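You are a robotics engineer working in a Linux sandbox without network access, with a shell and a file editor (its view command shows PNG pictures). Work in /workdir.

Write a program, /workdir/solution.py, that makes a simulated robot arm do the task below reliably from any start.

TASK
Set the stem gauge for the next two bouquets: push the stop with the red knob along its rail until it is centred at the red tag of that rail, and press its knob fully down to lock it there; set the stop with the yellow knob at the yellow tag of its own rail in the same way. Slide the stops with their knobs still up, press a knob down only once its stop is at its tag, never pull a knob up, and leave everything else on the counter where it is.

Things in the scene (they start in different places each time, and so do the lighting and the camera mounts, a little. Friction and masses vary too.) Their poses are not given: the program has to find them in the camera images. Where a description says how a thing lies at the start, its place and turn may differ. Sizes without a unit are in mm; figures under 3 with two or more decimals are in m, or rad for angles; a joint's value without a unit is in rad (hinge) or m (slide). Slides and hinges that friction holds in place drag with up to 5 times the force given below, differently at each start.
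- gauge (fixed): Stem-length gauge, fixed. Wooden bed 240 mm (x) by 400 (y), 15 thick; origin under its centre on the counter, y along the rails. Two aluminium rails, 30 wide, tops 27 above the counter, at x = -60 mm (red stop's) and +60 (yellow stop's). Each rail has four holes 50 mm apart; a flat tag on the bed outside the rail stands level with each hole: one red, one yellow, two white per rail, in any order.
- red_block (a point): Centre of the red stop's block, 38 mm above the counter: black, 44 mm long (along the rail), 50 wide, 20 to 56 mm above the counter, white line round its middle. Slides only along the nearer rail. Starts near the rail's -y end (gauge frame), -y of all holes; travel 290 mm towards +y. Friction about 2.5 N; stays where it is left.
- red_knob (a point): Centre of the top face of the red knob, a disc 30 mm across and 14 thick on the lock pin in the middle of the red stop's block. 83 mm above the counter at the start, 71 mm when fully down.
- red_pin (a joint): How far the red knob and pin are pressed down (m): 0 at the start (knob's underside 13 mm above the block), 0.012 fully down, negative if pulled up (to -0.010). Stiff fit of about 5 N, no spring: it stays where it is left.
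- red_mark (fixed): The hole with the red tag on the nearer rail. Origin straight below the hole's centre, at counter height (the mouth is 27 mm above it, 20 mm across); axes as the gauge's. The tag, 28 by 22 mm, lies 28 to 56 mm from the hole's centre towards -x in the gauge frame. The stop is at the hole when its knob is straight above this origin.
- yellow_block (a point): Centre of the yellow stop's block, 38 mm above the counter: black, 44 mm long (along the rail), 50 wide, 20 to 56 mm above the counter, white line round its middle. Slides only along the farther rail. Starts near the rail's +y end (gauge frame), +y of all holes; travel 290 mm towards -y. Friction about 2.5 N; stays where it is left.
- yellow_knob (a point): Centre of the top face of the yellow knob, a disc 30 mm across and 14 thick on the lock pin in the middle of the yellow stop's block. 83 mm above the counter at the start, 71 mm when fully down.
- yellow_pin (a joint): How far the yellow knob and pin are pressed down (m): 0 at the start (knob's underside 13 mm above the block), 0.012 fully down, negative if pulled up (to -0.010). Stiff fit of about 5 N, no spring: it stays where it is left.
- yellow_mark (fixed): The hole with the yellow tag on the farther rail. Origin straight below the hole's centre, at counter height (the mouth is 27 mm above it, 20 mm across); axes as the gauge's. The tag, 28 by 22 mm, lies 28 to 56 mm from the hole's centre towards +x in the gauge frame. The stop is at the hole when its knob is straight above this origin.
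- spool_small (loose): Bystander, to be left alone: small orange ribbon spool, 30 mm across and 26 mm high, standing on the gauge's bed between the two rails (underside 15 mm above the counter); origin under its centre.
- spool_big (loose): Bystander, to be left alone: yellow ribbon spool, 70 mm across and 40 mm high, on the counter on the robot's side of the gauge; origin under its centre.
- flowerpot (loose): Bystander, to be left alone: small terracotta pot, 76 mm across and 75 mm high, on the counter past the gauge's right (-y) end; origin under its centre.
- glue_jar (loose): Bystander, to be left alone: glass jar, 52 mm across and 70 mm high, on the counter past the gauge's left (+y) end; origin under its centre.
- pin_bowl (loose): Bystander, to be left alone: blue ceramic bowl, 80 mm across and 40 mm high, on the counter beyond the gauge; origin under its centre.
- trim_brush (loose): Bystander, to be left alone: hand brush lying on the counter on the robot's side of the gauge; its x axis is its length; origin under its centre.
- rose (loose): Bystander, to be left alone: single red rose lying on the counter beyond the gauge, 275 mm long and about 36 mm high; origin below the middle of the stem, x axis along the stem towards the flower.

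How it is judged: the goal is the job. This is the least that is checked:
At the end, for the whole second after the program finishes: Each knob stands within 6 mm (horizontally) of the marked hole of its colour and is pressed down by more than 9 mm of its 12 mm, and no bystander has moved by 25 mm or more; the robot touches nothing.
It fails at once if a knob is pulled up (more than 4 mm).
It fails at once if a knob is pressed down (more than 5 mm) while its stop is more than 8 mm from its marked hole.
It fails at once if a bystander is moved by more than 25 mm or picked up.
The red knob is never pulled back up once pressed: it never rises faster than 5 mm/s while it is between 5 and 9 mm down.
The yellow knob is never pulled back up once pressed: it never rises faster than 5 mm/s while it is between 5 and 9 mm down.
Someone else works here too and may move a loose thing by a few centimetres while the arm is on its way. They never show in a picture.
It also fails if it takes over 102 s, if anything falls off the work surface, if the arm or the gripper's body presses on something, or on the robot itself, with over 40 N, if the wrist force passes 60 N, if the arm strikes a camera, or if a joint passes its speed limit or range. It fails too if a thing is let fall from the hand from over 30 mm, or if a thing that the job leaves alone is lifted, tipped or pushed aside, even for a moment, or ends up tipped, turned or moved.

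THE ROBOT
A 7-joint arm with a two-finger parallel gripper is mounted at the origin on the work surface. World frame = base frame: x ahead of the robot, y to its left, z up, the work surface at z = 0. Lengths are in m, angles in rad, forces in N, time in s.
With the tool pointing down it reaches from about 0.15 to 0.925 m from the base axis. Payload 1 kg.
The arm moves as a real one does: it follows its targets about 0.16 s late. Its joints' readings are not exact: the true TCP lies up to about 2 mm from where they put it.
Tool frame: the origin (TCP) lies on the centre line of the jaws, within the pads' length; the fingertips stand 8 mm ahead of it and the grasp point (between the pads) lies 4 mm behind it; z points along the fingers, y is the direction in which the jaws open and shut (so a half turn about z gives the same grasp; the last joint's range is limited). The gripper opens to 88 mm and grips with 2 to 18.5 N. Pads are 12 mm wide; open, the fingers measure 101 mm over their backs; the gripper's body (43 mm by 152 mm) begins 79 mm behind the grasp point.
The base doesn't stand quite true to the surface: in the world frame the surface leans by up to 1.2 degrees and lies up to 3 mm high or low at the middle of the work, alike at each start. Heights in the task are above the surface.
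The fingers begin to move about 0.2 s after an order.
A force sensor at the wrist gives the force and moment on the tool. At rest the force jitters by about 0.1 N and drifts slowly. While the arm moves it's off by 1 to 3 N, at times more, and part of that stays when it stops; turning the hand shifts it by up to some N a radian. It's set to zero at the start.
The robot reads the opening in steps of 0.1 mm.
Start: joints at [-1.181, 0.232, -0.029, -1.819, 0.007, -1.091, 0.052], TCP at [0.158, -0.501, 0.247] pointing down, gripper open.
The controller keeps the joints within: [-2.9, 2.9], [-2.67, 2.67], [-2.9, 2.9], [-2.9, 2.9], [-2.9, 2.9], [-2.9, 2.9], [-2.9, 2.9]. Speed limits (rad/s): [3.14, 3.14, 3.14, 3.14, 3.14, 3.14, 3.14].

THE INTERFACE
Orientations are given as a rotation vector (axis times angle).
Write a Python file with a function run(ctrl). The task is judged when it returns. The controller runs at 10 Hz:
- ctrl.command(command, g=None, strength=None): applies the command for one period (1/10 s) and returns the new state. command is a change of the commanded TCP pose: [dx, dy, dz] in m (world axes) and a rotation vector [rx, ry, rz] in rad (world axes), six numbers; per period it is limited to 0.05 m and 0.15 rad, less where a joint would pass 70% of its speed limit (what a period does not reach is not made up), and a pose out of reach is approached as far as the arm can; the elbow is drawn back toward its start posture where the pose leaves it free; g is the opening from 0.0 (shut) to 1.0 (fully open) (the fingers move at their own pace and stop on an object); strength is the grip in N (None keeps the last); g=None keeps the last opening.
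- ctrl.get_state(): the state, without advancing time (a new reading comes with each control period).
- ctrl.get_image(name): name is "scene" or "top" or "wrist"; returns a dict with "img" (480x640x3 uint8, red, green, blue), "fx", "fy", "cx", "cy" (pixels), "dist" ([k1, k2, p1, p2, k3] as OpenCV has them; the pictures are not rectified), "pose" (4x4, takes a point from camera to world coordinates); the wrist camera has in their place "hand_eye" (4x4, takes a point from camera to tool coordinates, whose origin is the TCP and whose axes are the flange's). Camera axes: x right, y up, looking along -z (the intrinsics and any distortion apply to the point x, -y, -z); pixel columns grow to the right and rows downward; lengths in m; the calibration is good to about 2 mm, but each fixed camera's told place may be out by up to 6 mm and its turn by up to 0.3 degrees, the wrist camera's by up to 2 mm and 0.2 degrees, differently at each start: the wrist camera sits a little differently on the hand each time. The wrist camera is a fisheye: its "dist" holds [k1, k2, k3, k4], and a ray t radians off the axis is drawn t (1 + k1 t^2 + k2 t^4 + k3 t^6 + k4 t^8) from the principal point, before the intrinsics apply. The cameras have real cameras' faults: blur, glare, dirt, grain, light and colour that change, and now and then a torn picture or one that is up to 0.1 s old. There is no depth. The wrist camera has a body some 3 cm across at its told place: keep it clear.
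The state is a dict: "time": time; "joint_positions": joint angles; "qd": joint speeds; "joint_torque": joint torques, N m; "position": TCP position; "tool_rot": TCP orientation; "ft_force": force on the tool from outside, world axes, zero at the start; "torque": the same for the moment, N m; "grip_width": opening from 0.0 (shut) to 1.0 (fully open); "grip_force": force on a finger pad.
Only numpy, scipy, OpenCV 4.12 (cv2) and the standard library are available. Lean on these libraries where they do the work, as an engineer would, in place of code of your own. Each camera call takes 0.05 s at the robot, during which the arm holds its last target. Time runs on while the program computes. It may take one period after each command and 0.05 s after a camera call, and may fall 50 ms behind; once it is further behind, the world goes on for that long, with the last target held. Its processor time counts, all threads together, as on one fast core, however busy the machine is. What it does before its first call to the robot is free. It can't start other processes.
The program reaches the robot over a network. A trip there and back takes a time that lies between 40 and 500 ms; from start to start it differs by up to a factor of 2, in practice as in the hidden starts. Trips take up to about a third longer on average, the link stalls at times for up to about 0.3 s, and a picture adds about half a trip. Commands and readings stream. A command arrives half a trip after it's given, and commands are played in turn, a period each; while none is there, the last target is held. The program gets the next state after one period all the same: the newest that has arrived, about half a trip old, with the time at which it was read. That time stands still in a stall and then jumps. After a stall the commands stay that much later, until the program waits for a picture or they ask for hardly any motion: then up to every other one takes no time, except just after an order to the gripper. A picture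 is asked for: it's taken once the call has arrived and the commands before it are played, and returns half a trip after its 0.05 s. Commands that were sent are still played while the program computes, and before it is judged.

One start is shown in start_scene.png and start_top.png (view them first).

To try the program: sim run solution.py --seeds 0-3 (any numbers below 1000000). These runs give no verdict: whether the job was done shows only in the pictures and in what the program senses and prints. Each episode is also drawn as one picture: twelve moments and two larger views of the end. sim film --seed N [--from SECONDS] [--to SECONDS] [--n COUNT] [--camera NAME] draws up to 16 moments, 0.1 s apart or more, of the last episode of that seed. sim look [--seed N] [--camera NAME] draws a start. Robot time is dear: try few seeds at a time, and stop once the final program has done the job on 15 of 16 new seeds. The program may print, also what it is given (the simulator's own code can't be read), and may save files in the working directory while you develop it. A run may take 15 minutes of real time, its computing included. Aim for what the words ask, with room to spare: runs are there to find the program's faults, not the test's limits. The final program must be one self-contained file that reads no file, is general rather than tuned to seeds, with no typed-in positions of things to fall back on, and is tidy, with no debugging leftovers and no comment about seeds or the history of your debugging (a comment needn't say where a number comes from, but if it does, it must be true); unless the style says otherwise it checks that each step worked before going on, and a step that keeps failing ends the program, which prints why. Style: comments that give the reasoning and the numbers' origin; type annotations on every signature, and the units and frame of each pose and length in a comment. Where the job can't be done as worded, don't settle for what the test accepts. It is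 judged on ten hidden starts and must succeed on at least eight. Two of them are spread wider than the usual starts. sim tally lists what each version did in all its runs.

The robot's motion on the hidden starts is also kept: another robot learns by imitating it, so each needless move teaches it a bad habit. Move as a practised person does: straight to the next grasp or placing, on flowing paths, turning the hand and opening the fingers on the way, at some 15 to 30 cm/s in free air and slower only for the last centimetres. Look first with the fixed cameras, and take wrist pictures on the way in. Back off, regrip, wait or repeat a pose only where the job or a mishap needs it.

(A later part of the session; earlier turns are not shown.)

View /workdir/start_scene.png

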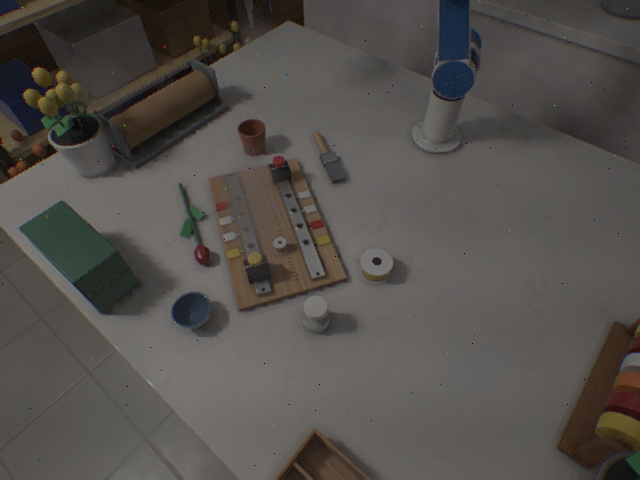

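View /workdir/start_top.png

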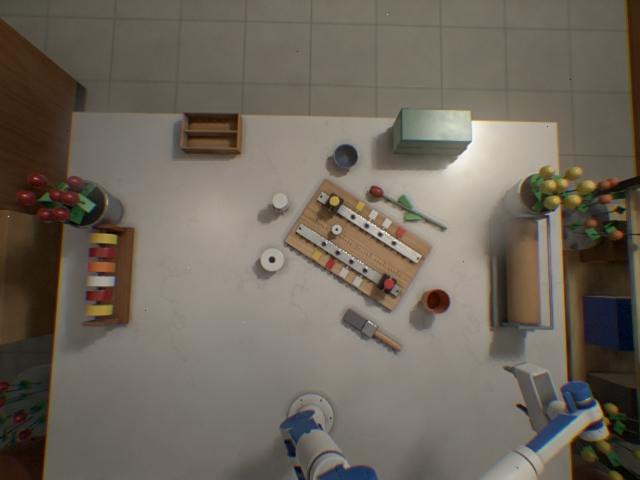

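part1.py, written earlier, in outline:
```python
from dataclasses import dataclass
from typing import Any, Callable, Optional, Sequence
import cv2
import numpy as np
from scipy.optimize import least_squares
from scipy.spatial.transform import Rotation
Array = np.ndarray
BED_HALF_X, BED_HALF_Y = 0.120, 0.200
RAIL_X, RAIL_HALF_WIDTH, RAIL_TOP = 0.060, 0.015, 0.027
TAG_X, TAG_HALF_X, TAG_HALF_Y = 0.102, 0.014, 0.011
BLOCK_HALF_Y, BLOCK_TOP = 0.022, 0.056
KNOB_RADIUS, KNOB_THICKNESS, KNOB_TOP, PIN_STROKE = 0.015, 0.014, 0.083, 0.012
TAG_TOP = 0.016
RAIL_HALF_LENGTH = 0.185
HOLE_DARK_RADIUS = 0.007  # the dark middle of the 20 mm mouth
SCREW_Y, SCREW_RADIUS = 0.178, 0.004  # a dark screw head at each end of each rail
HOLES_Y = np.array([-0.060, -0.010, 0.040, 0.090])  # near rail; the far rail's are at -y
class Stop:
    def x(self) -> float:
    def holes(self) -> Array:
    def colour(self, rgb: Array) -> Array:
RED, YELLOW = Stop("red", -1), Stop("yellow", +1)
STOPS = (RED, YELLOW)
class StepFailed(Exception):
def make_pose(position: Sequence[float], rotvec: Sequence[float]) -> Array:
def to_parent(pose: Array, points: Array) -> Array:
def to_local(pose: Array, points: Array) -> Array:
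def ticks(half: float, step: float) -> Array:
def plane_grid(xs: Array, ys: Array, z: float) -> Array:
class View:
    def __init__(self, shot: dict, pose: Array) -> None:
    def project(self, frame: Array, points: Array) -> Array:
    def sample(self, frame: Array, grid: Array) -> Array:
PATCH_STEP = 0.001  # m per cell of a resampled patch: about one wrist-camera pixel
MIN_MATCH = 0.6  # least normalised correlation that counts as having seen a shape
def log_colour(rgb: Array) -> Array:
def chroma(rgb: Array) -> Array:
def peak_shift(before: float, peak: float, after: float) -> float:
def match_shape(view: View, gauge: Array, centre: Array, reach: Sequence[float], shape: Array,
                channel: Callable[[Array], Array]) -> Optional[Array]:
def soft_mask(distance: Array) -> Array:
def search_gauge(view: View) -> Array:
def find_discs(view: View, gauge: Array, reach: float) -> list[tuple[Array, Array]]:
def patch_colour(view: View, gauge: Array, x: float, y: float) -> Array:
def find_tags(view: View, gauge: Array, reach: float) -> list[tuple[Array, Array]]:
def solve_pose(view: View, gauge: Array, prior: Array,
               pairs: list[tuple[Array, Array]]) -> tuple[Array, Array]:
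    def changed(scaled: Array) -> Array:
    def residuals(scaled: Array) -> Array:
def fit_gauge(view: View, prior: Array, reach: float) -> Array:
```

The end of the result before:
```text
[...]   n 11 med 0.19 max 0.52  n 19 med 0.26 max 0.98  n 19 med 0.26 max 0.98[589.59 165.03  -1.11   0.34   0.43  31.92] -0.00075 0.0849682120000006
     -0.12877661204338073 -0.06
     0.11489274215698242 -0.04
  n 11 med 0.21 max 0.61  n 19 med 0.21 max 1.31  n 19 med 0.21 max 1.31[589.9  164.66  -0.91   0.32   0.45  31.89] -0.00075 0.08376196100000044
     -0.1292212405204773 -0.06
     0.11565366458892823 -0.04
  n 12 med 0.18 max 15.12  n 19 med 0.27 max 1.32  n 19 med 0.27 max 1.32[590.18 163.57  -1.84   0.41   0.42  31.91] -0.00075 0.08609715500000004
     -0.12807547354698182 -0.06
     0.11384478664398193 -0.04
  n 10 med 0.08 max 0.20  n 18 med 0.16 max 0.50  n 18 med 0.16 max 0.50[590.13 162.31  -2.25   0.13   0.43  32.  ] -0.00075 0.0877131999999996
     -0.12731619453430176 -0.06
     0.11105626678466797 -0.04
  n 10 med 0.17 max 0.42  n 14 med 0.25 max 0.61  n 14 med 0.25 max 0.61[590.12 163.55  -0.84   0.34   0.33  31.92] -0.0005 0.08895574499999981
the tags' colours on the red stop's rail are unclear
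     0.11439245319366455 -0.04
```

```bash
cd /workdir; cat > part2.py <<'E'


# ------------------------------------------------------------------------------ motion

PERIOD = 0.1  # s
ACCELERATION = 0.6  # m/s^2, along the path and round its bends


@dataclass(frozen=True)
class Leg:
    """A straight stretch of a path."""
    end: Array  # TCP position (m, world)
    speed: float  # m/s
    rounding: float = 0.0  # the bend into the next leg begins this far before `end` (m)


def plan_path(start: Array, legs: Sequence[Leg]) -> tuple[Array, Array]:
    """One flowing move from rest at `start` (m, world) along `legs` to rest. Returns, for each
    period, the TCP position (m, world) and the share of the path covered."""
    spacing = 0.0005  # m
    points, limits = [start], [0.0]
    for leg, following in zip(legs, [*legs[1:], None]):
        arriving = leg.end - points[-1]
        length = np.linalg.norm(arriving)
        leaving = following.end - leg.end if following else np.zeros(3)
        cut = min(leg.rounding, length, np.linalg.norm(leaving) / 2)
        before = leg.end - cut * arriving / max(length, 1e-9)
        straight = np.linspace(points[-1], before, int(np.ceil((length - cut) / spacing)) + 1)[1:]
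        points += list(straight)
        limits += [leg.speed] * len(straight)
        if cut > spacing:
            after = leg.end + cut * leaving / np.linalg.norm(leaving)
            u = np.linspace(0, 1, int(2 * cut / spacing) + 1)[1:, None]
            points += list((1 - u) ** 2 * before + 2 * u * (1 - u) * leg.end + u ** 2 * after)
            # The tightest radius of this parabola sets the speed through it.
            radius = (np.linalg.norm(after - before) ** 2
                      / max(2 * np.linalg.norm(before + after - 2 * leg.end), 1e-9))
            limits += [min(leg.speed, np.sqrt(ACCELERATION * radius))] * len(u)
    points = np.array([*points[:-1], (points[-2] + points[-1]) / 2, points[-1]])
    distance = np.append(0.0, np.cumsum(np.linalg.norm(np.diff(points, axis=0), axis=1)))
    # The fastest speeds that respect every limit and the acceleration: v^2 may change by 2 a s.
    squared, gain = np.append(limits, 0.0) ** 2, 2 * ACCELERATION * distance
    squared = np.minimum(np.minimum.accumulate(squared - gain) + gain,
                         np.minimum.accumulate((squared + gain)[::-1])[::-1] - gain)
    speed = np.sqrt(np.maximum(squared, 1e-10))
    times = np.append(0.0, np.cumsum(2 * np.diff(distance) / (speed[:-1] + speed[1:])))
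    moments = np.linspace(0, times[-1], int(np.ceil(times[-1] / PERIOD)) + 1)[1:]
    path = np.column_stack([np.interp(moments, times, axis) for axis in points.T])
    return path, np.interp(moments, times, distance) / distance[-1]


class Arm:
    """The controller, with a tally of the commanded pose (it only takes changes)."""

    def __init__(self, ctrl: Any) -> None:
        self.ctrl = ctrl
        self.state = ctrl.get_state()
        self.target = self.position  # commanded TCP position (m, world)

    @property
    def position(self) -> Array:
        """TCP position as last read (m, world)."""
        return np.array(self.state["position"])

    @property
    def force(self) -> Array:
        """Force on the tool as last read (N, world)."""
        return np.array(self.state["ft_force"])

    @property
    def tool(self) -> Array:
        """Tool pose as last read (world)."""
        return make_pose(self.state["position"], self.state["tool_rot"])

    def step(self, target: Array, turn: Sequence[float] = (0, 0, 0)) -> None:
        """One period towards `target` (m, world), turning by `turn` (rad, world), fingers shut."""
        self.state = self.ctrl.command(np.append(target - self.target, turn), g=0.0, strength=18.5)
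        self.target = target

    def move(self, legs: Sequence[Leg], turn: Sequence[float] = (0, 0, 0)) -> None:
        """Follow `legs`, turning the hand by `turn` (rad, world) on the way."""
        path, covered = plan_path(self.target, legs)
        for point, share in zip(path, np.diff(covered, prepend=0.0)):
            self.step(point, share * np.asarray(turn))

    def hold(self, periods: int) -> None:
        for _ in range(periods):
            self.step(self.target)
E
cat > logger.py <<'E'

import pickle as _pk, time as _tm
class _Spy:
    def __init__(s,c): s.c=c; s.log=[]; s.pics=[]
    def command(s,cmd,g=None,strength=None):
        st=s.c.command(cmd,g=g,strength=strength); s.log.append((np.array(cmd),st)); return st
    def get_state(s): return s.c.get_state()
    def get_image(s,n):
        im=s.c.get_image(n); s.pics.append((n,im,s.c.get_state(),len(s.log))); return im
_run=run
def run(ctrl):
    s=_Spy(ctrl)
    try: _run(s)
    finally:
        f='data/r%d.pkl'%(_tm.time()*1000); print(f); _pk.dump((s.log,s.pics),open(f,'wb'))
E
cat > exp2.py <<'E'

def run(ctrl):
    np.set_printoptions(precision=1,suppress=True)
    sh=ctrl.get_image('top'); v=View(sh,sh['pose']); G=fit_gauge(v,search_gauge(v),.012)
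    kn={s:find_knob(v,G,s,s.side*.13,.05) for s in STOPS}; mk={s:find_mark(v,G,s) for s in STOPS}
    arm=Arm(ctrl)
    def W(s,y,z): return to_parent(G,[s.x,y,z+.008])
    def look(anchor=False):
        nonlocal G
        arm.hold(4); sh=ctrl.get_image('wrist'); arm.state=ctrl.get_state(); T=arm.tool
        v=View(sh,T@sh['hand_eye']); o=finger_offset(v,T); v.pose=T@make_pose([0,-o,0],[0,0,0])@sh['hand_eye']
        G=fit_gauge(v,G,.02); print('fo',o,'G',G[:3,3]*1e3,'tcp',to_local(G,arm.position)*1e3,'err',(arm.position-arm.target)@G[:3,:3]*1e3,'F',arm.force@G[:3,:3])
        if anchor: arm.target=arm.position
        return v
    yaw=np.arctan2(G[1,0],G[0,0]); Rt=Rotation.from_euler('xz',[np.pi,yaw])
    for s in STOPS:
        turn=(Rt*Rotation.from_rotvec(arm.state['tool_rot']).inv()).as_rotvec() if s is RED else (0,0,0)
        arm.move([Leg(W(s,kn[s]+s.side*.042,.12),.28)],turn)
        v=look(True); kn[s]=find_knob(v,G,s,kn[s],.012); print('knob',kn[s],'mark',mk[s])
        arm.move([Leg(W(s,kn[s]+s.side*.042,.04),.15,.01),Leg(W(s,kn[s]+s.side*.027,.04),.05),Leg(W(s,mk[s]+s.side*.04,.04),.15),Leg(W(s,mk[s]+s.side*.030,.04),.04)])
        v=look(); k=find_knob(v,G,s,mk[s],.012); print('knob err',(k-mk[s])*1e3)
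        arm.move([Leg(W(s,k+s.side*.034,.04),.05,.002),Leg(W(s,k+s.side*.034,.105),.15,.015),Leg(W(s,k,.105),.15,.012),Leg(W(s,k,.092),.05)])
        v=look(); k=find_knob(v,G,s,mk[s],.012); print('knob err',(k-mk[s])*1e3)
        f0=arm.force[2]
        for z in np.arange(.092,.060,-.0007):
            arm.step(W(s,k,z))
            if arm.force[2]-f0>27: break
        arm.hold(5)
        arm.move([Leg(W(s,k,.12),.15)])
E
cat part1.py part2.py exp2.py logger.py > dev.py; sim run dev.py --seeds 2
cat > showlog.py <<'E'
import pickle,sys,glob,numpy as np
from part1 import *
np.set_printoptions(precision=1,suppress=True,linewidth=200)
f=sys.argv[1] if len(sys.argv)>1 else sorted(glob.glob('data/r*.pkl'))[-1]
log,pics=pickle.load(open(f,'rb'))
v=View(pics[0][1],pics[0][1]['pose']);G=fit_gauge(v,search_gauge(v),.012)
n,sh,st,k=[p for p in pics if p[0]=='wrist'][0]; T=make_pose(st['position'],st['tool_rot']); G=fit_gauge(View(sh,T@sh['hand_eye']),G,.02)
c=np.cumsum([l[0][:3] for l in log],0); c+=st['position']-c[k-1]
for i,(l,s) in enumerate(log):
    if i in [p[3] for p in pics]: print('PIC')
    if i>=k-5: print(i,'%.2f'%s['time'],to_local(G,c[i])*1e3-[0,0,8],to_local(G,s['position'])*1e3-[0,0,8],s['ft_force']@G[:3,:3],'%.3f'%s['grip_width'])
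E
python3 showlog.py
```

```text
seed 2: ran (27.86 s, 0.31 s of it while the program computed)
  peaks (forces smoothed over 0.04 s; joint_speed as a share of its limit): {'wrist_N': 40.81, 'joint_speed': 0.15}
  printed:
    fo 0.00075 G [599.9  -6.3  -2. ] tcp [ -49.1 -152.4  128.3] err [-0.1 -0.8  0.9] F [0.2 0.1 0.3]
    knob -0.11023376804590225 mark -0.01
    fo 0.00075 G [599.5  -7.3  -1.9] tcp [-59.7 -38.7  47.6] err [-0.   0.5 -0. ] F [ 1.6 -2.  -1.1]
    knob err 0.14551909267902438
    fo 0.00075 G [599.2  -7.1  -2.3] tcp [-60.   -9.7 100.2] err [-0.2  0.2 -0.2] F [ 0.   0.2 -0.3]
    knob err 0.3006374835968009
    fo 0.00075 G [598.7  -7.1  -2.5] tcp [ 60.7 150.8 128.2] err [ 0.1  0.3 -0. ] F [-0.1  0.3  0.1]
    knob 0.1093897100687027 mark 0.06
    fo 0.0005 G [598.8  -7.3  -1.8] tcp [59.8 90.5 46.9] err [ 0.1  0.1 -0.3] F [ 0.8  2.9 -0.2]
    knob err -0.36277064681053406
    fo 0.00075 G [599.1  -6.7  -1.7] tcp [ 59.8  59.3 100.1] err [0.1 0.3 0.1] F [ 0.   0.4 -0.2]
    knob err 0.7122222185134905
    data/r1799219006292.pkl
seed 2 drawn, picture: /workdir/pics/film_12_2.png
1 run
PIC
23 2.78 [ -49.1 -151.6  120.3] [ -70.8 -167.8  127. ] [-0.   1.3 -2. ] 0.005
24 2.89 [ -49.1 -151.6  120.3] [ -58.8 -157.8  123.4] [-1.2  1.  -0.7] 0.005
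25 2.99 [ -49.1 -151.6  120.3] [ -52.2 -152.2  121.4] [ 0.7 -0.   0.1] 0.005
26 3.08 [ -49.1 -151.6  120.3] [ -50.1 -151.2  120.6] [0.1 0.2 0.1] 0.005
27 3.19 [ -49.1 -151.6  120.3] [ -49.5 -151.4  120.4] [-0.1  0.2  0.1] 0.005
PIC
28 3.61 [ -49.5 -151.6  117.6] [ -49.  -151.4  120.2] [-0.1 -0.1  0.3] 0.005
29 3.71 [ -50.6 -151.6  109.5] [ -49.  -151.3  120.1] [-0.   0.2  0.4] 0.005
30 3.79 [ -52.4 -151.6   96.4] [ -48.7 -151.4  119.3] [-0.2  0.2  0.4] 0.005
31 3.90 [ -54.3 -151.6   82.2] [ -48.  -151.8  115.3] [-0.2  0.5  0.9] 0.005
32 4.01 [ -56.2 -151.5   68. ] [ -49.8 -151.7  104.8] [ 1.3  1.2 -0.4] 0.005
33 4.09 [ -58.  -151.5   54.9] [ -52.  -151.4   93.9] [ 0.7 -0.5 -0.5] 0.005
34 4.21 [ -59.1 -151.5   46.9] [ -54.3 -151.1   79. ] [-0.4  1.   0.4] 0.005
35 4.31 [ -59.7 -149.7   42. ] [ -56.1 -151.1   66. ] [0.4 0.2 0. ] 0.005
36 4.40 [ -60.  -144.9   40. ] [ -57.9 -151.1   55.5] [-0.8  0.2 -0.5] 0.005
37 4.51 [ -60. -140.   40.] [ -59.1 -150.6   47. ] [-1.1  0.7  0.6] 0.005
38 4.61 [ -60. -135.   40.] [ -59.6 -148.    42.5] [ 0.1 -0.6  0.6] 0.005
39 4.71 [ -60.  -126.1   40. ] [ -59.7 -143.7   40.7] [-0.  -0.5  0.7] 0.005
40 4.73 [ -60.  -112.4   40. ] [ -59.7 -142.5   40.6] [ 0.8 -0.   0.9] 0.005
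41 4.89 [-60.  -98.1  40. ] [ -59.6 -136.2   40. ] [-0.4 -3.8  3. ] 0.005
42 5.01 [-60.  -83.8  40. ] [ -59.6 -129.6   40. ] [-0.6 -3.   2.5] 0.005
43 5.10 [-60.  -69.5  40. ] [ -59.7 -124.2   40. ] [ 0.3 -4.1  2.1] 0.005
44 5.21 [-60.  -56.8  40. ] [ -59.7 -112.    40. ] [-0.4 -4.2  1.9] 0.005
45 5.31 [-60.  -49.4  40. ] [-59.7 -97.6  39.9] [-0.8 -2.4  1.5] 0.005
46 5.41 [-60.  -45.5  40. ] [-59.8 -82.8  39.9] [-1.7 -1.7  3.2] 0.005
47 5.51 [-60.  -41.7  40. ] [-59.8 -68.7  39.9] [-2.5 -2.9  3.5] 0.005
48 5.60 [-60.  -39.2  40. ] [-59.8 -57.9  39.8] [-1.1 -1.4  4.1] 0.005
49 5.70 [-60.  -39.2  40. ] [-59.8 -49.9  39.8] [-0.1 -2.4  3.2] 0.005
50 5.81 [-60.  -39.2  40. ] [-59.8 -44.9  39.7] [-0.4 -2.3  2.7] 0.005
51 5.90 [-60.  -39.2  40. ] [-59.9 -41.9  39.7] [-0.3 -2.8  2.9] 0.005
52 6.01 [-60.  -39.2  40. ] [-59.9 -39.6  39.8] [-0.1 -2.3  1.8] 0.005
PIC
53 6.49 [-60.2 -41.9  40.2] [-60.  -38.8  39.9] [ 1.1 -1.9 -0.1] 0.005
54 6.60 [-60.3 -43.9  42. ] [-60.  -38.8  39.9] [ 0.6 -2.  -0.2] 0.005
55 6.70 [-60.3 -43.9  47.1] [-60.1 -38.9  39.9] [ 0.9 -0.2 -0.2] 0.005
56 6.80 [-60.3 -43.9  57.8] [-60.8 -39.6  40. ] [ 0.7  0.6 -0.3] 0.005
57 6.92 [-60.3 -43.9  72.2] [-61.2 -41.2  41.7] [0.1 0.1 0.5] 0.005
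58 7.02 [-60.2 -43.8  85.5] [-61.1 -42.5  47.9] [ 0.5  0.3 -0.1] 0.005
59 7.11 [-60.2 -43.5  94.1] [-60.7 -43.5  58. ] [0.7 0.5 0.8] 0.005
60 7.22 [-60.2 -40.5 101. ] [-60.  -43.9  72.7] [ 0.2  0.6 -0. ] 0.005
61 7.32 [-60.2 -34.  104.8] [-59.5 -43.8  84.9] [-1.5 -0.3 -0.2] 0.005
62 7.41 [-60.2 -26.  105.3] [-59.6 -42.8  93.2] [-0.2 -0.3 -0.1] 0.005
63 7.51 [-60.2 -17.1 105.3] [-59.8 -39.5  99.7] [ 0.7  0.  -0.5] 0.005
64 7.61 [-60.2 -12.1 104.2] [-59.8 -33.3 103.3] [ 0.5 -0.2  1.4] 0.005
65 7.72 [-60.2  -9.9  99.9] [-59.8 -24.8 104.6] [-0.1 -0.  -0.8] 0.005
66 7.82 [-60.2  -9.8  95. ] [-59.4 -17.2 104.8] [-0.7  0.3  0.4] 0.005
67 7.89 [-60.2  -9.8  92.3] [-58.8 -13.2 104.7] [-0.5 -0.6  0.3] 0.005
68 7.99 [-60.2  -9.8  92.3] [-58.8 -10.4 101.8] [-0.7  0.7  0.4] 0.005
69 8.12 [-60.2  -9.8  92.3] [-59.7  -9.7  96. ] [0.3 0.5 0.8] 0.005
70 8.20 [-60.2  -9.8  92.3] [-60.   -9.7  93.5] [0.1 0.1 0.3] 0.005
71 8.32 [-60.2  -9.8  92.3] [-60.   -9.7  92.5] [-0.1  0.3 -0. ] 0.005
PIC
72 8.68 [-60.4  -9.6  91.9] [-60.5  -9.6  91.9] [ 0.1  0.2 -0. ] 0.005
73 8.77 [-60.4  -9.6  91.2] [-60.5  -9.5  91.9] [-0.2  0.1 -0.2] 0.005
74 8.88 [-60.4  -9.6  90.5] [-60.4  -9.4  91.8] [-0.  0. -0.] 0.005
75 8.97 [-60.4  -9.6  89.8] [-60.4  -9.4  91.4] [ 0.2 -0.1  0.1] 0.005
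76 9.08 [-60.4  -9.6  89.1] [-60.3  -9.3  90.8] [ 0.1  0.3 -0.2] 0.005
77 9.18 [-60.4  -9.6  88.4] [-60.2  -9.3  90.2] [ 0.1  0.2 -0.2] 0.005
78 9.28 [-60.5  -9.6  87.7] [-60.2  -9.3  89.5] [ 0.1 -0.1 -0.1] 0.005
79 9.38 [-60.5  -9.6  87. ] [-60.1  -9.3  88.9] [-0.   0.1  0. ] 0.005
80 9.47 [-60.5  -9.6  86.3] [-60.   -9.3  88.4] [0.  0.2 0. ] 0.005
81 9.57 [-60.5  -9.6  85.6] [-59.9  -9.3  87.8] [0.2 0.2 0.1] 0.005
82 9.62 [-60.5  -9.6  84.9] [-59.8  -9.3  87.4] [-0.2  0.1 -0.1] 0.005
83 9.78 [-60.5  -9.6  84.2] [-59.7  -9.3  86.4] [-0.  -0.1  0. ] 0.005
84 9.88 [-60.5  -9.6  83.5] [-60.   -9.3  85.7] [-0.   0.4 -0.1] 0.005
85 9.98 [-60.5  -9.6  82.8] [-60.1  -9.3  85.2] [-0.4  0.2  0.1] 0.005
86 10.08 [-60.5  -9.6  82.1] [-60.2  -9.3  84.5] [-0.   0.2  0.3] 0.005
87 10.17 [-60.5  -9.6  81.4] [-60.2  -9.3  83.9] [-0.   0.1  0.1] 0.005
88 10.28 [-60.5  -9.6  80.7] [-60.2  -9.3  83.1] [ 0.1  0.2 -0. ] 0.005
89 10.38 [-60.5  -9.6  80. ] [-60.2  -9.3  82.4] [-0.2  0.6  0.2] 0.005
90 10.47 [-60.5  -9.6  79.3] [-60.2  -9.3  82.2] [-1.3  0.4  4.4] 0.005
91 10.58 [-60.5  -9.6  78.6] [-60.2  -9.3  82.2] [-2.5  0.4  8.7] 0.005
92 10.68 [-60.5  -9.6  77.9] [-60.1  -9.3  82.1] [-3.5  1.1 11.4] 0.005
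93 10.78 [-60.5  -9.6  77.2] [-60.1  -9.3  81.7] [-4.5  1.1 11.6] 0.005
94 10.88 [-60.5  -9.6  76.5] [-60.1  -9.3  81.1] [-5.3  0.7 11.6] 0.005
95 10.97 [-60.5  -9.6  75.8] [-60.1  -9.3  80.4] [-4.5  1.  11.8] 0.005
96 11.08 [-60.5  -9.6  75.1] [-60.1  -9.3  79.7] [-4.8  0.8 11.8] 0.005
97 11.18 [-60.5  -9.6  74.4] [-60.1  -9.3  79. ] [-4.6  0.9 11.6] 0.005
98 11.27 [-60.5  -9.6  73.7] [-60.1  -9.4  78.4] [-4.6  0.9 11.6] 0.005
99 11.38 [-60.5  -9.6  73. ] [-60.1  -9.4  77.6] [-4.7  0.7 11.5] 0.005
100 11.46 [-60.5  -9.6  72.3] [-60.1  -9.4  77. ] [-4.8  1.1 11.8] 0.005
101 11.57 [-60.5  -9.6  71.6] [-60.1  -9.4  76.2] [-4.5  0.8 11.6] 0.005
102 11.68 [-60.5  -9.6  70.9] [-60.1  -9.4  75.5] [-4.9  0.8 11.3] 0.005
103 11.78 [-60.5  -9.6  70.2] [-60.1  -9.4  74.8] [-4.5  1.  11.9] 0.005
104 11.88 [-60.5  -9.6  69.5] [-60.1  -9.4  74.1] [-4.3  1.  11.9] 0.005
105 11.98 [-60.5  -9.6  68.8] [-60.1  -9.4  73.4] [-4.6  1.1 12. ] 0.005
106 12.07 [-60.5  -9.6  68.1] [-60.1  -9.4  72.7] [-4.5  1.1 11.5] 0.005
107 12.18 [-60.5  -9.6  67.4] [-60.1  -9.4  71.9] [-4.3  1.2 11.6] 0.005
108 12.27 [-60.5  -9.6  66.7] [-60.1  -9.4  71.4] [-4.2  0.8 11.8] 0.005
109 12.38 [-60.5  -9.6  66. ] [-60.1  -9.4  70.5] [-4.6  1.1 11.7] 0.005
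110 12.47 [-60.5  -9.6  65.3] [-60.1  -9.4  70.1] [-5.4  1.3 15.5] 0.005
111 12.57 [-60.5  -9.6  64.6] [-60.1  -9.4  70.1] [-6.4  1.6 18. ] 0.005
112 12.68 [-60.5  -9.6  63.9] [-60.   -9.4  70. ] [-8.2  1.8 21.6] 0.005
113 12.78 [-60.5  -9.6  63.2] [-60.   -9.4  70. ] [-9.1  2.2 24.4] 0.005
114 12.88 [-60.5  -9.6  62.5] [-60.   -9.4  69.9] [-10.7   2.4  28.1] 0.005
115 12.98 [-60.5  -9.6  62.5] [-59.9  -9.4  69.9] [-12.1   2.4  31. ] 0.005
116 13.08 [-60.5  -9.6  62.5] [-59.9  -9.5  69.8] [-13.2   2.6  34.1] 0.005
117 13.18 [-60.5  -9.6  62.5] [-59.9  -9.8  69.8] [-14.5   2.5  36.8] 0.005
118 13.28 [-60.5  -9.6  62.5] [-59.9  -9.9  69.8] [-14.7   2.6  37.6] 0.005
119 13.38 [-60.5  -9.6  62.5] [-59.9 -10.   69.8] [-15.1   2.5  37.9] 0.005
120 13.48 [-60.5  -9.6  64.9] [-59.9 -10.   69.8] [-15.    2.4  38.2] 0.005
121 13.57 [-60.5  -9.6  72.3] [-59.9 -10.   69.8] [-14.8   2.5  37.8] 0.005
122 13.67 [-60.5  -9.6  84.4] [-59.9 -10.   69.8] [-13.7   2.4  36.6] 0.005
123 13.78 [-60.4  -9.6  97.9] [-60.2  -9.9  70.1] [-1.9  0.   6. ] 0.005
124 13.87 [-60.4  -9.6 110.1] [-62.1  -9.8  72.7] [-0.4 -0.2 -1.4] 0.005
125 13.97 [-60.4  -9.6 117.4] [-62.   -9.6  84.2] [-0.1  0.6  0.4] 0.005
126 14.08 [-60.4  -9.6 119.9] [-60.5  -9.1  99. ] [ 0.7  0.1 -0.1] 0.005
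127 14.18 [-58.6  -7.3 119.9] [-59.9  -9.  110. ] [-0.   0.3  0.6] 0.005
128 14.28 [-53.4  -0.3 119.8] [-59.8  -9.2 116.4] [-0.1  0.4 -0.2] 0.005
129 14.38 [-44.6  11.3 119.8] [-59.4  -8.4 118.6] [ 0.2 -0.2 -0.2] 0.005
130 14.48 [-32.4  27.6 119.8] [-56.5  -5.3 120.4] [-0.8 -0.3  0.4] 0.005
131 14.58 [-16.8  48.4 119.7] [-50.3   2.  120.7] [-1.1  1.  -0.1] 0.005
132 14.68 [ -0.3  70.5 119.7] [-41.5  14.  120.4] [0.1 0.9 0.6] 0.005
133 14.77 [ 16.2  92.5 119.6] [-29.9  29.8 120.1] [-0.8  0.8  0.6] 0.005
134 14.88 [ 31.8 113.3 119.6] [-13.5  51.6 120. ] [-0.2 -0.1 -0.6] 0.005
135 14.97 [ 44.  129.6 119.6] [  2.7  73.2 119.9] [-2.  -0.8  0.2] 0.005
136 15.08 [ 52.8 141.3 119.5] [ 20.   96.6 119.7] [-0.8  0.6  0.9] 0.005
137 15.18 [ 58.  148.2 119.5] [ 33.  114.5 119.5] [-0.5  2.1 -0.4] 0.005
138 15.28 [ 59.8 150.6 119.5] [ 44.  129.6 119.3] [-0.7  1.   1.2] 0.005
139 15.38 [ 59.8 150.6 119.5] [ 52.2 141.  119.2] [-0.5  1.   0.6] 0.005
140 15.48 [ 59.8 150.6 119.5] [ 57.  147.5 119.1] [-0.5  0.   0.8] 0.005
141 15.57 [ 59.8 150.6 119.5] [ 58.9 149.8 119.2] [-0.4  0.6  0.3] 0.005
142 15.68 [ 59.8 150.6 119.5] [ 59.5 150.3 119.3] [0.1 0.6 0.1] 0.005
PIC
143 16.06 [ 59.7 150.6 116.6] [ 59.9 151.  119.4] [-0.2  0.5  0.3] 0.005
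144 16.15 [ 59.6 150.6 108.1] [ 59.9 151.1 119.4] [-0.3  0.3  0.1] 0.005
145 16.25 [ 59.5 150.7  94.3] [ 60.1 151.4 118.6] [-0.2  0.2  0.4] 0.005
146 16.35 [ 59.3 150.8  79.7] [ 61.2 152.1 114.9] [0.9 0.2 1.2] 0.005
147 16.46 [ 59.1 150.9  65.1] [ 60.7 152.1 104.2] [-0.4 -0.3 -0.4] 0.005
148 16.54 [ 59.  151.   52.3] [ 60.1 151.8  92.9] [-0.5 -1.   0.2] 0.005
149 16.66 [ 58.9 151.   45.1] [ 59.5 151.5  76. ] [ 0.3  0.2 -0.7] 0.005
150 16.75 [ 58.9 148.4  40.5] [ 59.2 151.4  63.3] [-1.  -0.3  0.7] 0.005
151 16.79 [ 58.9 143.1  39.3] [ 59.  151.4  58.1] [-0.5 -0.3 -0.3] 0.005
152 16.95 [ 58.8 138.3  39.3] [ 58.7 150.9  45.1] [ 0.4 -0.   0.1] 0.005
153 17.06 [ 58.8 132.5  39.3] [ 58.6 150.4  41.5] [ 0.3  0.5 -0.1] 0.005
154 17.16 [ 58.8 121.6  39.3] [ 59.  148.5  40.6] [-0.9  0.4  0.4] 0.005
155 17.19 [ 58.8 108.2  39.3] [ 59.1 147.2  40.3] [-0.6 -0.   0. ] 0.005
156 17.36 [ 58.8 100.2  39.3] [ 59.  138.6  38.8] [-0.9  4.3  2.8] 0.005
157 17.46 [58.8 96.2 39.3] [ 59.  133.1  38.8] [-1.4  3.5  1.8] 0.005
158 17.56 [58.8 92.3 39.3] [ 59.  123.1  38.8] [-0.2  4.3  2.8] 0.005
159 17.66 [58.8 89.7 39.3] [ 59.  111.7  38.9] [-1.5  2.8  1.9] 0.005
160 17.76 [58.8 89.7 39.3] [ 59.1 102.3  38.9] [-0.8  2.4  0.3] 0.005
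161 17.86 [58.8 89.7 39.3] [59.1 96.6 38.9] [-0.7  3.3  1.7] 0.005
162 17.96 [58.8 89.7 39.3] [59.1 92.8 38.9] [-0.3  2.7  0.4] 0.005
163 18.06 [58.8 89.7 39.3] [59.1 90.6 38.9] [0.3 2.7 0.4] 0.005
PIC
164 18.43 [59.  91.9 40. ] [59.1 90.1 39. ] [ 0.6  2.9 -0.7] 0.005
165 18.52 [59.1 93.  43. ] [59.1 90.  39. ] [ 0.8  3.1 -1.1] 0.005
166 18.62 [59.1 93.  50. ] [59.  90.  39.1] [ 1.6  2.3 -1.4] 0.005
167 18.72 [59.2 92.9 62.3] [58.1 90.  40.2] [ 1.   1.8 -1.2] 0.005
168 18.82 [59.2 92.9 76.3] [57.8 89.9 44.8] [ 0.5  1.2 -0.7] 0.005
169 18.92 [59.2 92.9 88. ] [58.4 90.1 51.6] [-0.   0.5 -0.5] 0.005
170 18.97 [59.2 92.3 95.7] [58.7 90.3 56.8] [ 0.2  1.  -0.9] 0.005
171 18.97 [ 59.2  88.5 102. ] [58.7 90.3 56.8] [ 0.2  1.  -0.9] 0.005
172 19.23 [ 59.2  81.7 104.8] [60.3 91.3 85.6] [ 0.1 -0.1  0.9] 0.005
173 19.31 [ 59.2  73.7 105.1] [59.7 91.8 88.1] [ 0.1  0.1 -0.1] 0.005
174 19.43 [ 59.2  65.5 105.1] [58.9 92.4 93.3] [-0.2  0.4 -1.3] 0.005
175 19.52 [ 59.2  60.9 103.8] [59.3 90.7 98.9] [ 0.1  0.  -0.2] 0.005
176 19.62 [59.2 59.  99.4] [ 59.5  85.5 103. ] [-0.6 -0.3 -0.2] 0.005
177 19.72 [59.2 58.9 94.7] [ 60.1  78.4 104.8] [-0.1 -0.7  0.2] 0.005
178 19.82 [59.2 58.9 92.1] [ 60.4  70.3 105.3] [0.1 0.3 0.3] 0.005
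179 19.91 [59.2 58.9 92.1] [ 60.1  64.8 104.5] [-0.8  0.2 -0.6] 0.005
180 20.01 [59.2 58.9 92.1] [ 60.1  61.  102.5] [-0.3 -0.6  0.1] 0.005
181 20.12 [59.2 58.9 92.1] [59.7 59.8 97.3] [ 0.   0.1 -0.2] 0.005
182 20.22 [59.2 58.9 92.1] [59.3 59.7 93.9] [-0.1  0.5 -0.4] 0.005
PIC
183 20.69 [59.5 60.6 92.2] [59.4 59.4 92.1] [-0.1  0.4 -0.3] 0.005
184 20.77 [59.5 60.6 91.5] [59.4 59.4 92. ] [ 0.2  0.3 -0.1] 0.005
185 20.88 [59.5 60.6 90.8] [59.3 59.3 91.8] [ 0.   0.3 -0. ] 0.005
186 20.99 [59.5 60.6 90.1] [59.3 59.3 91.4] [-0.2  0.2 -0.2] 0.005
187 21.09 [59.5 60.6 89.4] [59.4 59.6 90.9] [-0.1  0.7 -0.1] 0.005
188 21.18 [59.5 60.6 88.7] [59.6 59.9 90.4] [-0.4  0.5  0.1] 0.005
189 21.29 [59.5 60.6 88. ] [59.8 60.3 89.8] [0.  0.5 0. ] 0.005
190 21.38 [59.5 60.6 87.3] [60.  60.6 89.4] [-0.   0.5 -0.2] 0.005
191 21.48 [59.5 60.6 86.6] [60.1 60.7 88.7] [-0.2  0.3  0.1] 0.005
192 21.57 [59.5 60.6 85.9] [59.9 60.8 88. ] [-0.4  0.1 -0.2] 0.005
193 21.68 [59.5 60.6 85.2] [59.8 60.8 87.2] [-0.4  0.2  0.5] 0.005
194 21.79 [59.5 60.6 84.5] [59.7 60.8 86.4] [-0.2  0.2  0.2] 0.005
195 21.89 [59.5 60.6 83.8] [59.7 60.8 85.7] [ 0.4 -0.1  0.5] 0.005
196 21.99 [59.5 60.6 83.1] [59.7 60.8 85. ] [ 0.3 -0.2  0.1] 0.005
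197 22.08 [59.5 60.6 82.4] [59.7 60.8 84.3] [0.3 0.  0.1] 0.005
198 22.18 [59.5 60.6 81.7] [59.7 60.8 83.6] [-0.1  0.3  0.3] 0.005
199 22.29 [59.5 60.6 81. ] [59.7 60.8 82.8] [0.  0.4 0.2] 0.005
200 22.38 [59.5 60.6 80.3] [59.7 60.8 82.3] [ 0.2 -0.1  0.2] 0.005
201 22.48 [59.5 60.6 79.6] [59.7 60.8 82.1] [-1.3  0.   3.2] 0.005
202 22.58 [59.5 60.6 78.9] [59.8 60.8 82. ] [-2.9 -0.1  6.6] 0.005
203 22.69 [59.5 60.6 78.2] [59.8 60.8 82. ] [-4.  -0.3  8.7] 0.005
204 22.78 [59.4 60.6 77.5] [59.8 60.8 82. ] [-5.6 -0.3 11.1] 0.005
205 22.88 [59.4 60.6 76.8] [59.8 60.8 81.8] [-5.7 -0.3 11.7] 0.005
206 22.99 [59.4 60.6 76.1] [59.8 60.8 81.1] [-5.9 -0.2 11.4] 0.005
207 23.09 [59.4 60.6 75.4] [59.8 60.8 80.4] [-5.6 -0.1 11.7] 0.005
208 23.19 [59.4 60.6 74.7] [59.8 60.8 79.7] [-5.6 -0.3 11.9] 0.005
209 23.29 [59.4 60.6 74. ] [59.8 60.8 79. ] [-5.9 -0.2 12.1] 0.005
210 23.38 [59.4 60.6 73.3] [59.8 60.8 78.3] [-5.7  0.2 11.8] 0.005
211 23.48 [59.4 60.6 72.6] [59.8 60.8 77.6] [-5.8 -0.1 11.8] 0.005
212 23.57 [59.4 60.6 71.9] [59.8 60.8 77. ] [-5.6 -0.2 12.1] 0.005
213 23.68 [59.4 60.6 71.2] [59.8 60.8 76.2] [-5.5 -0.1 12. ] 0.005
214 23.79 [59.4 60.6 70.5] [59.8 60.8 75.5] [-5.9 -0.  12.3] 0.005
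215 23.89 [59.4 60.6 69.8] [59.8 60.8 74.8] [-5.7 -0.3 12.1] 0.005
216 23.98 [59.4 60.6 69.1] [59.8 60.8 74.1] [-6.1 -0.4 11.8] 0.005
217 24.07 [59.4 60.6 68.4] [59.8 60.8 73.5] [-5.6 -0.1 11.8] 0.005
218 24.19 [59.4 60.6 67.7] [59.8 60.8 72.7] [-5.4 -0.2 12.1] 0.005
219 24.24 [59.4 60.6 67. ] [59.8 60.8 72.3] [-5.6  0.1 12. ] 0.005
220 24.38 [59.4 60.6 66.3] [59.8 60.8 71.4] [-5.5 -0.2 11.8] 0.005
221 24.49 [59.4 60.6 65.6] [59.8 60.8 70.6] [-5.3 -0.3 12.1] 0.005
222 24.59 [59.4 60.6 64.9] [59.8 60.8 70. ] [-5.6 -0.1 13.5] 0.005
223 24.69 [59.4 60.6 64.2] [59.9 60.8 69.9] [-7.  -0.3 15. ] 0.005
224 24.79 [59.4 60.6 63.5] [59.9 60.8 69.9] [-8.2  0.  17.6] 0.005
225 24.89 [59.4 60.6 62.8] [59.9 60.8 69.9] [-9.2 -0.2 19.8] 0.005
226 24.98 [59.4 60.6 62.1] [59.9 60.8 69.8] [-10.4   0.   21.9] 0.005
227 25.06 [59.4 60.6 61.4] [60.  60.8 69.8] [-11.2   0.1  23.5] 0.005
228 25.18 [59.4 60.6 60.7] [60.  60.8 69.8] [-12.4   0.4  26.2] 0.005
229 25.29 [59.4 60.6 60.7] [60.  60.8 69.7] [-13.8   0.3  28.3] 0.005
230 25.38 [59.4 60.6 60.7] [60.1 60.8 69.7] [-14.8   0.4  30.3] 0.005
231 25.49 [59.4 60.6 60.7] [60.1 60.8 69.7] [-15.6   0.2  32. ] 0.005
232 25.59 [59.4 60.6 60.7] [60.1 60.8 69.7] [-16.    0.3  32.4] 0.005
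233 25.69 [59.4 60.6 60.7] [60.1 60.8 69.7] [-15.9   0.3  32.6] 0.005
234 25.79 [59.4 60.6 63.2] [60.1 60.8 69.7] [-16.2   0.4  32.6] 0.005
235 25.89 [59.4 60.6 70.9] [60.1 60.8 69.7] [-15.8   0.6  32.5] 0.005
236 25.99 [59.5 60.6 83.5] [60.1 60.8 69.7] [-15.9   0.2  32.4] 0.005
237 26.07 [59.5 60.6 97.3] [60.  60.8 69.8] [-11.3   0.3  22.9] 0.005
238 26.19 [ 59.6  60.6 109.9] [58.9 60.7 70.8] [-0.2  0.1 -0.8] 0.005
239 26.27 [ 59.6  60.6 117.6] [57.4 60.6 77.1] [-1.4  0.1 -0.9] 0.005
240 26.37 [ 59.6  60.6 120.2] [58.5 60.8 89.7] [ 0.   0.5 -1.3] 0.005
```

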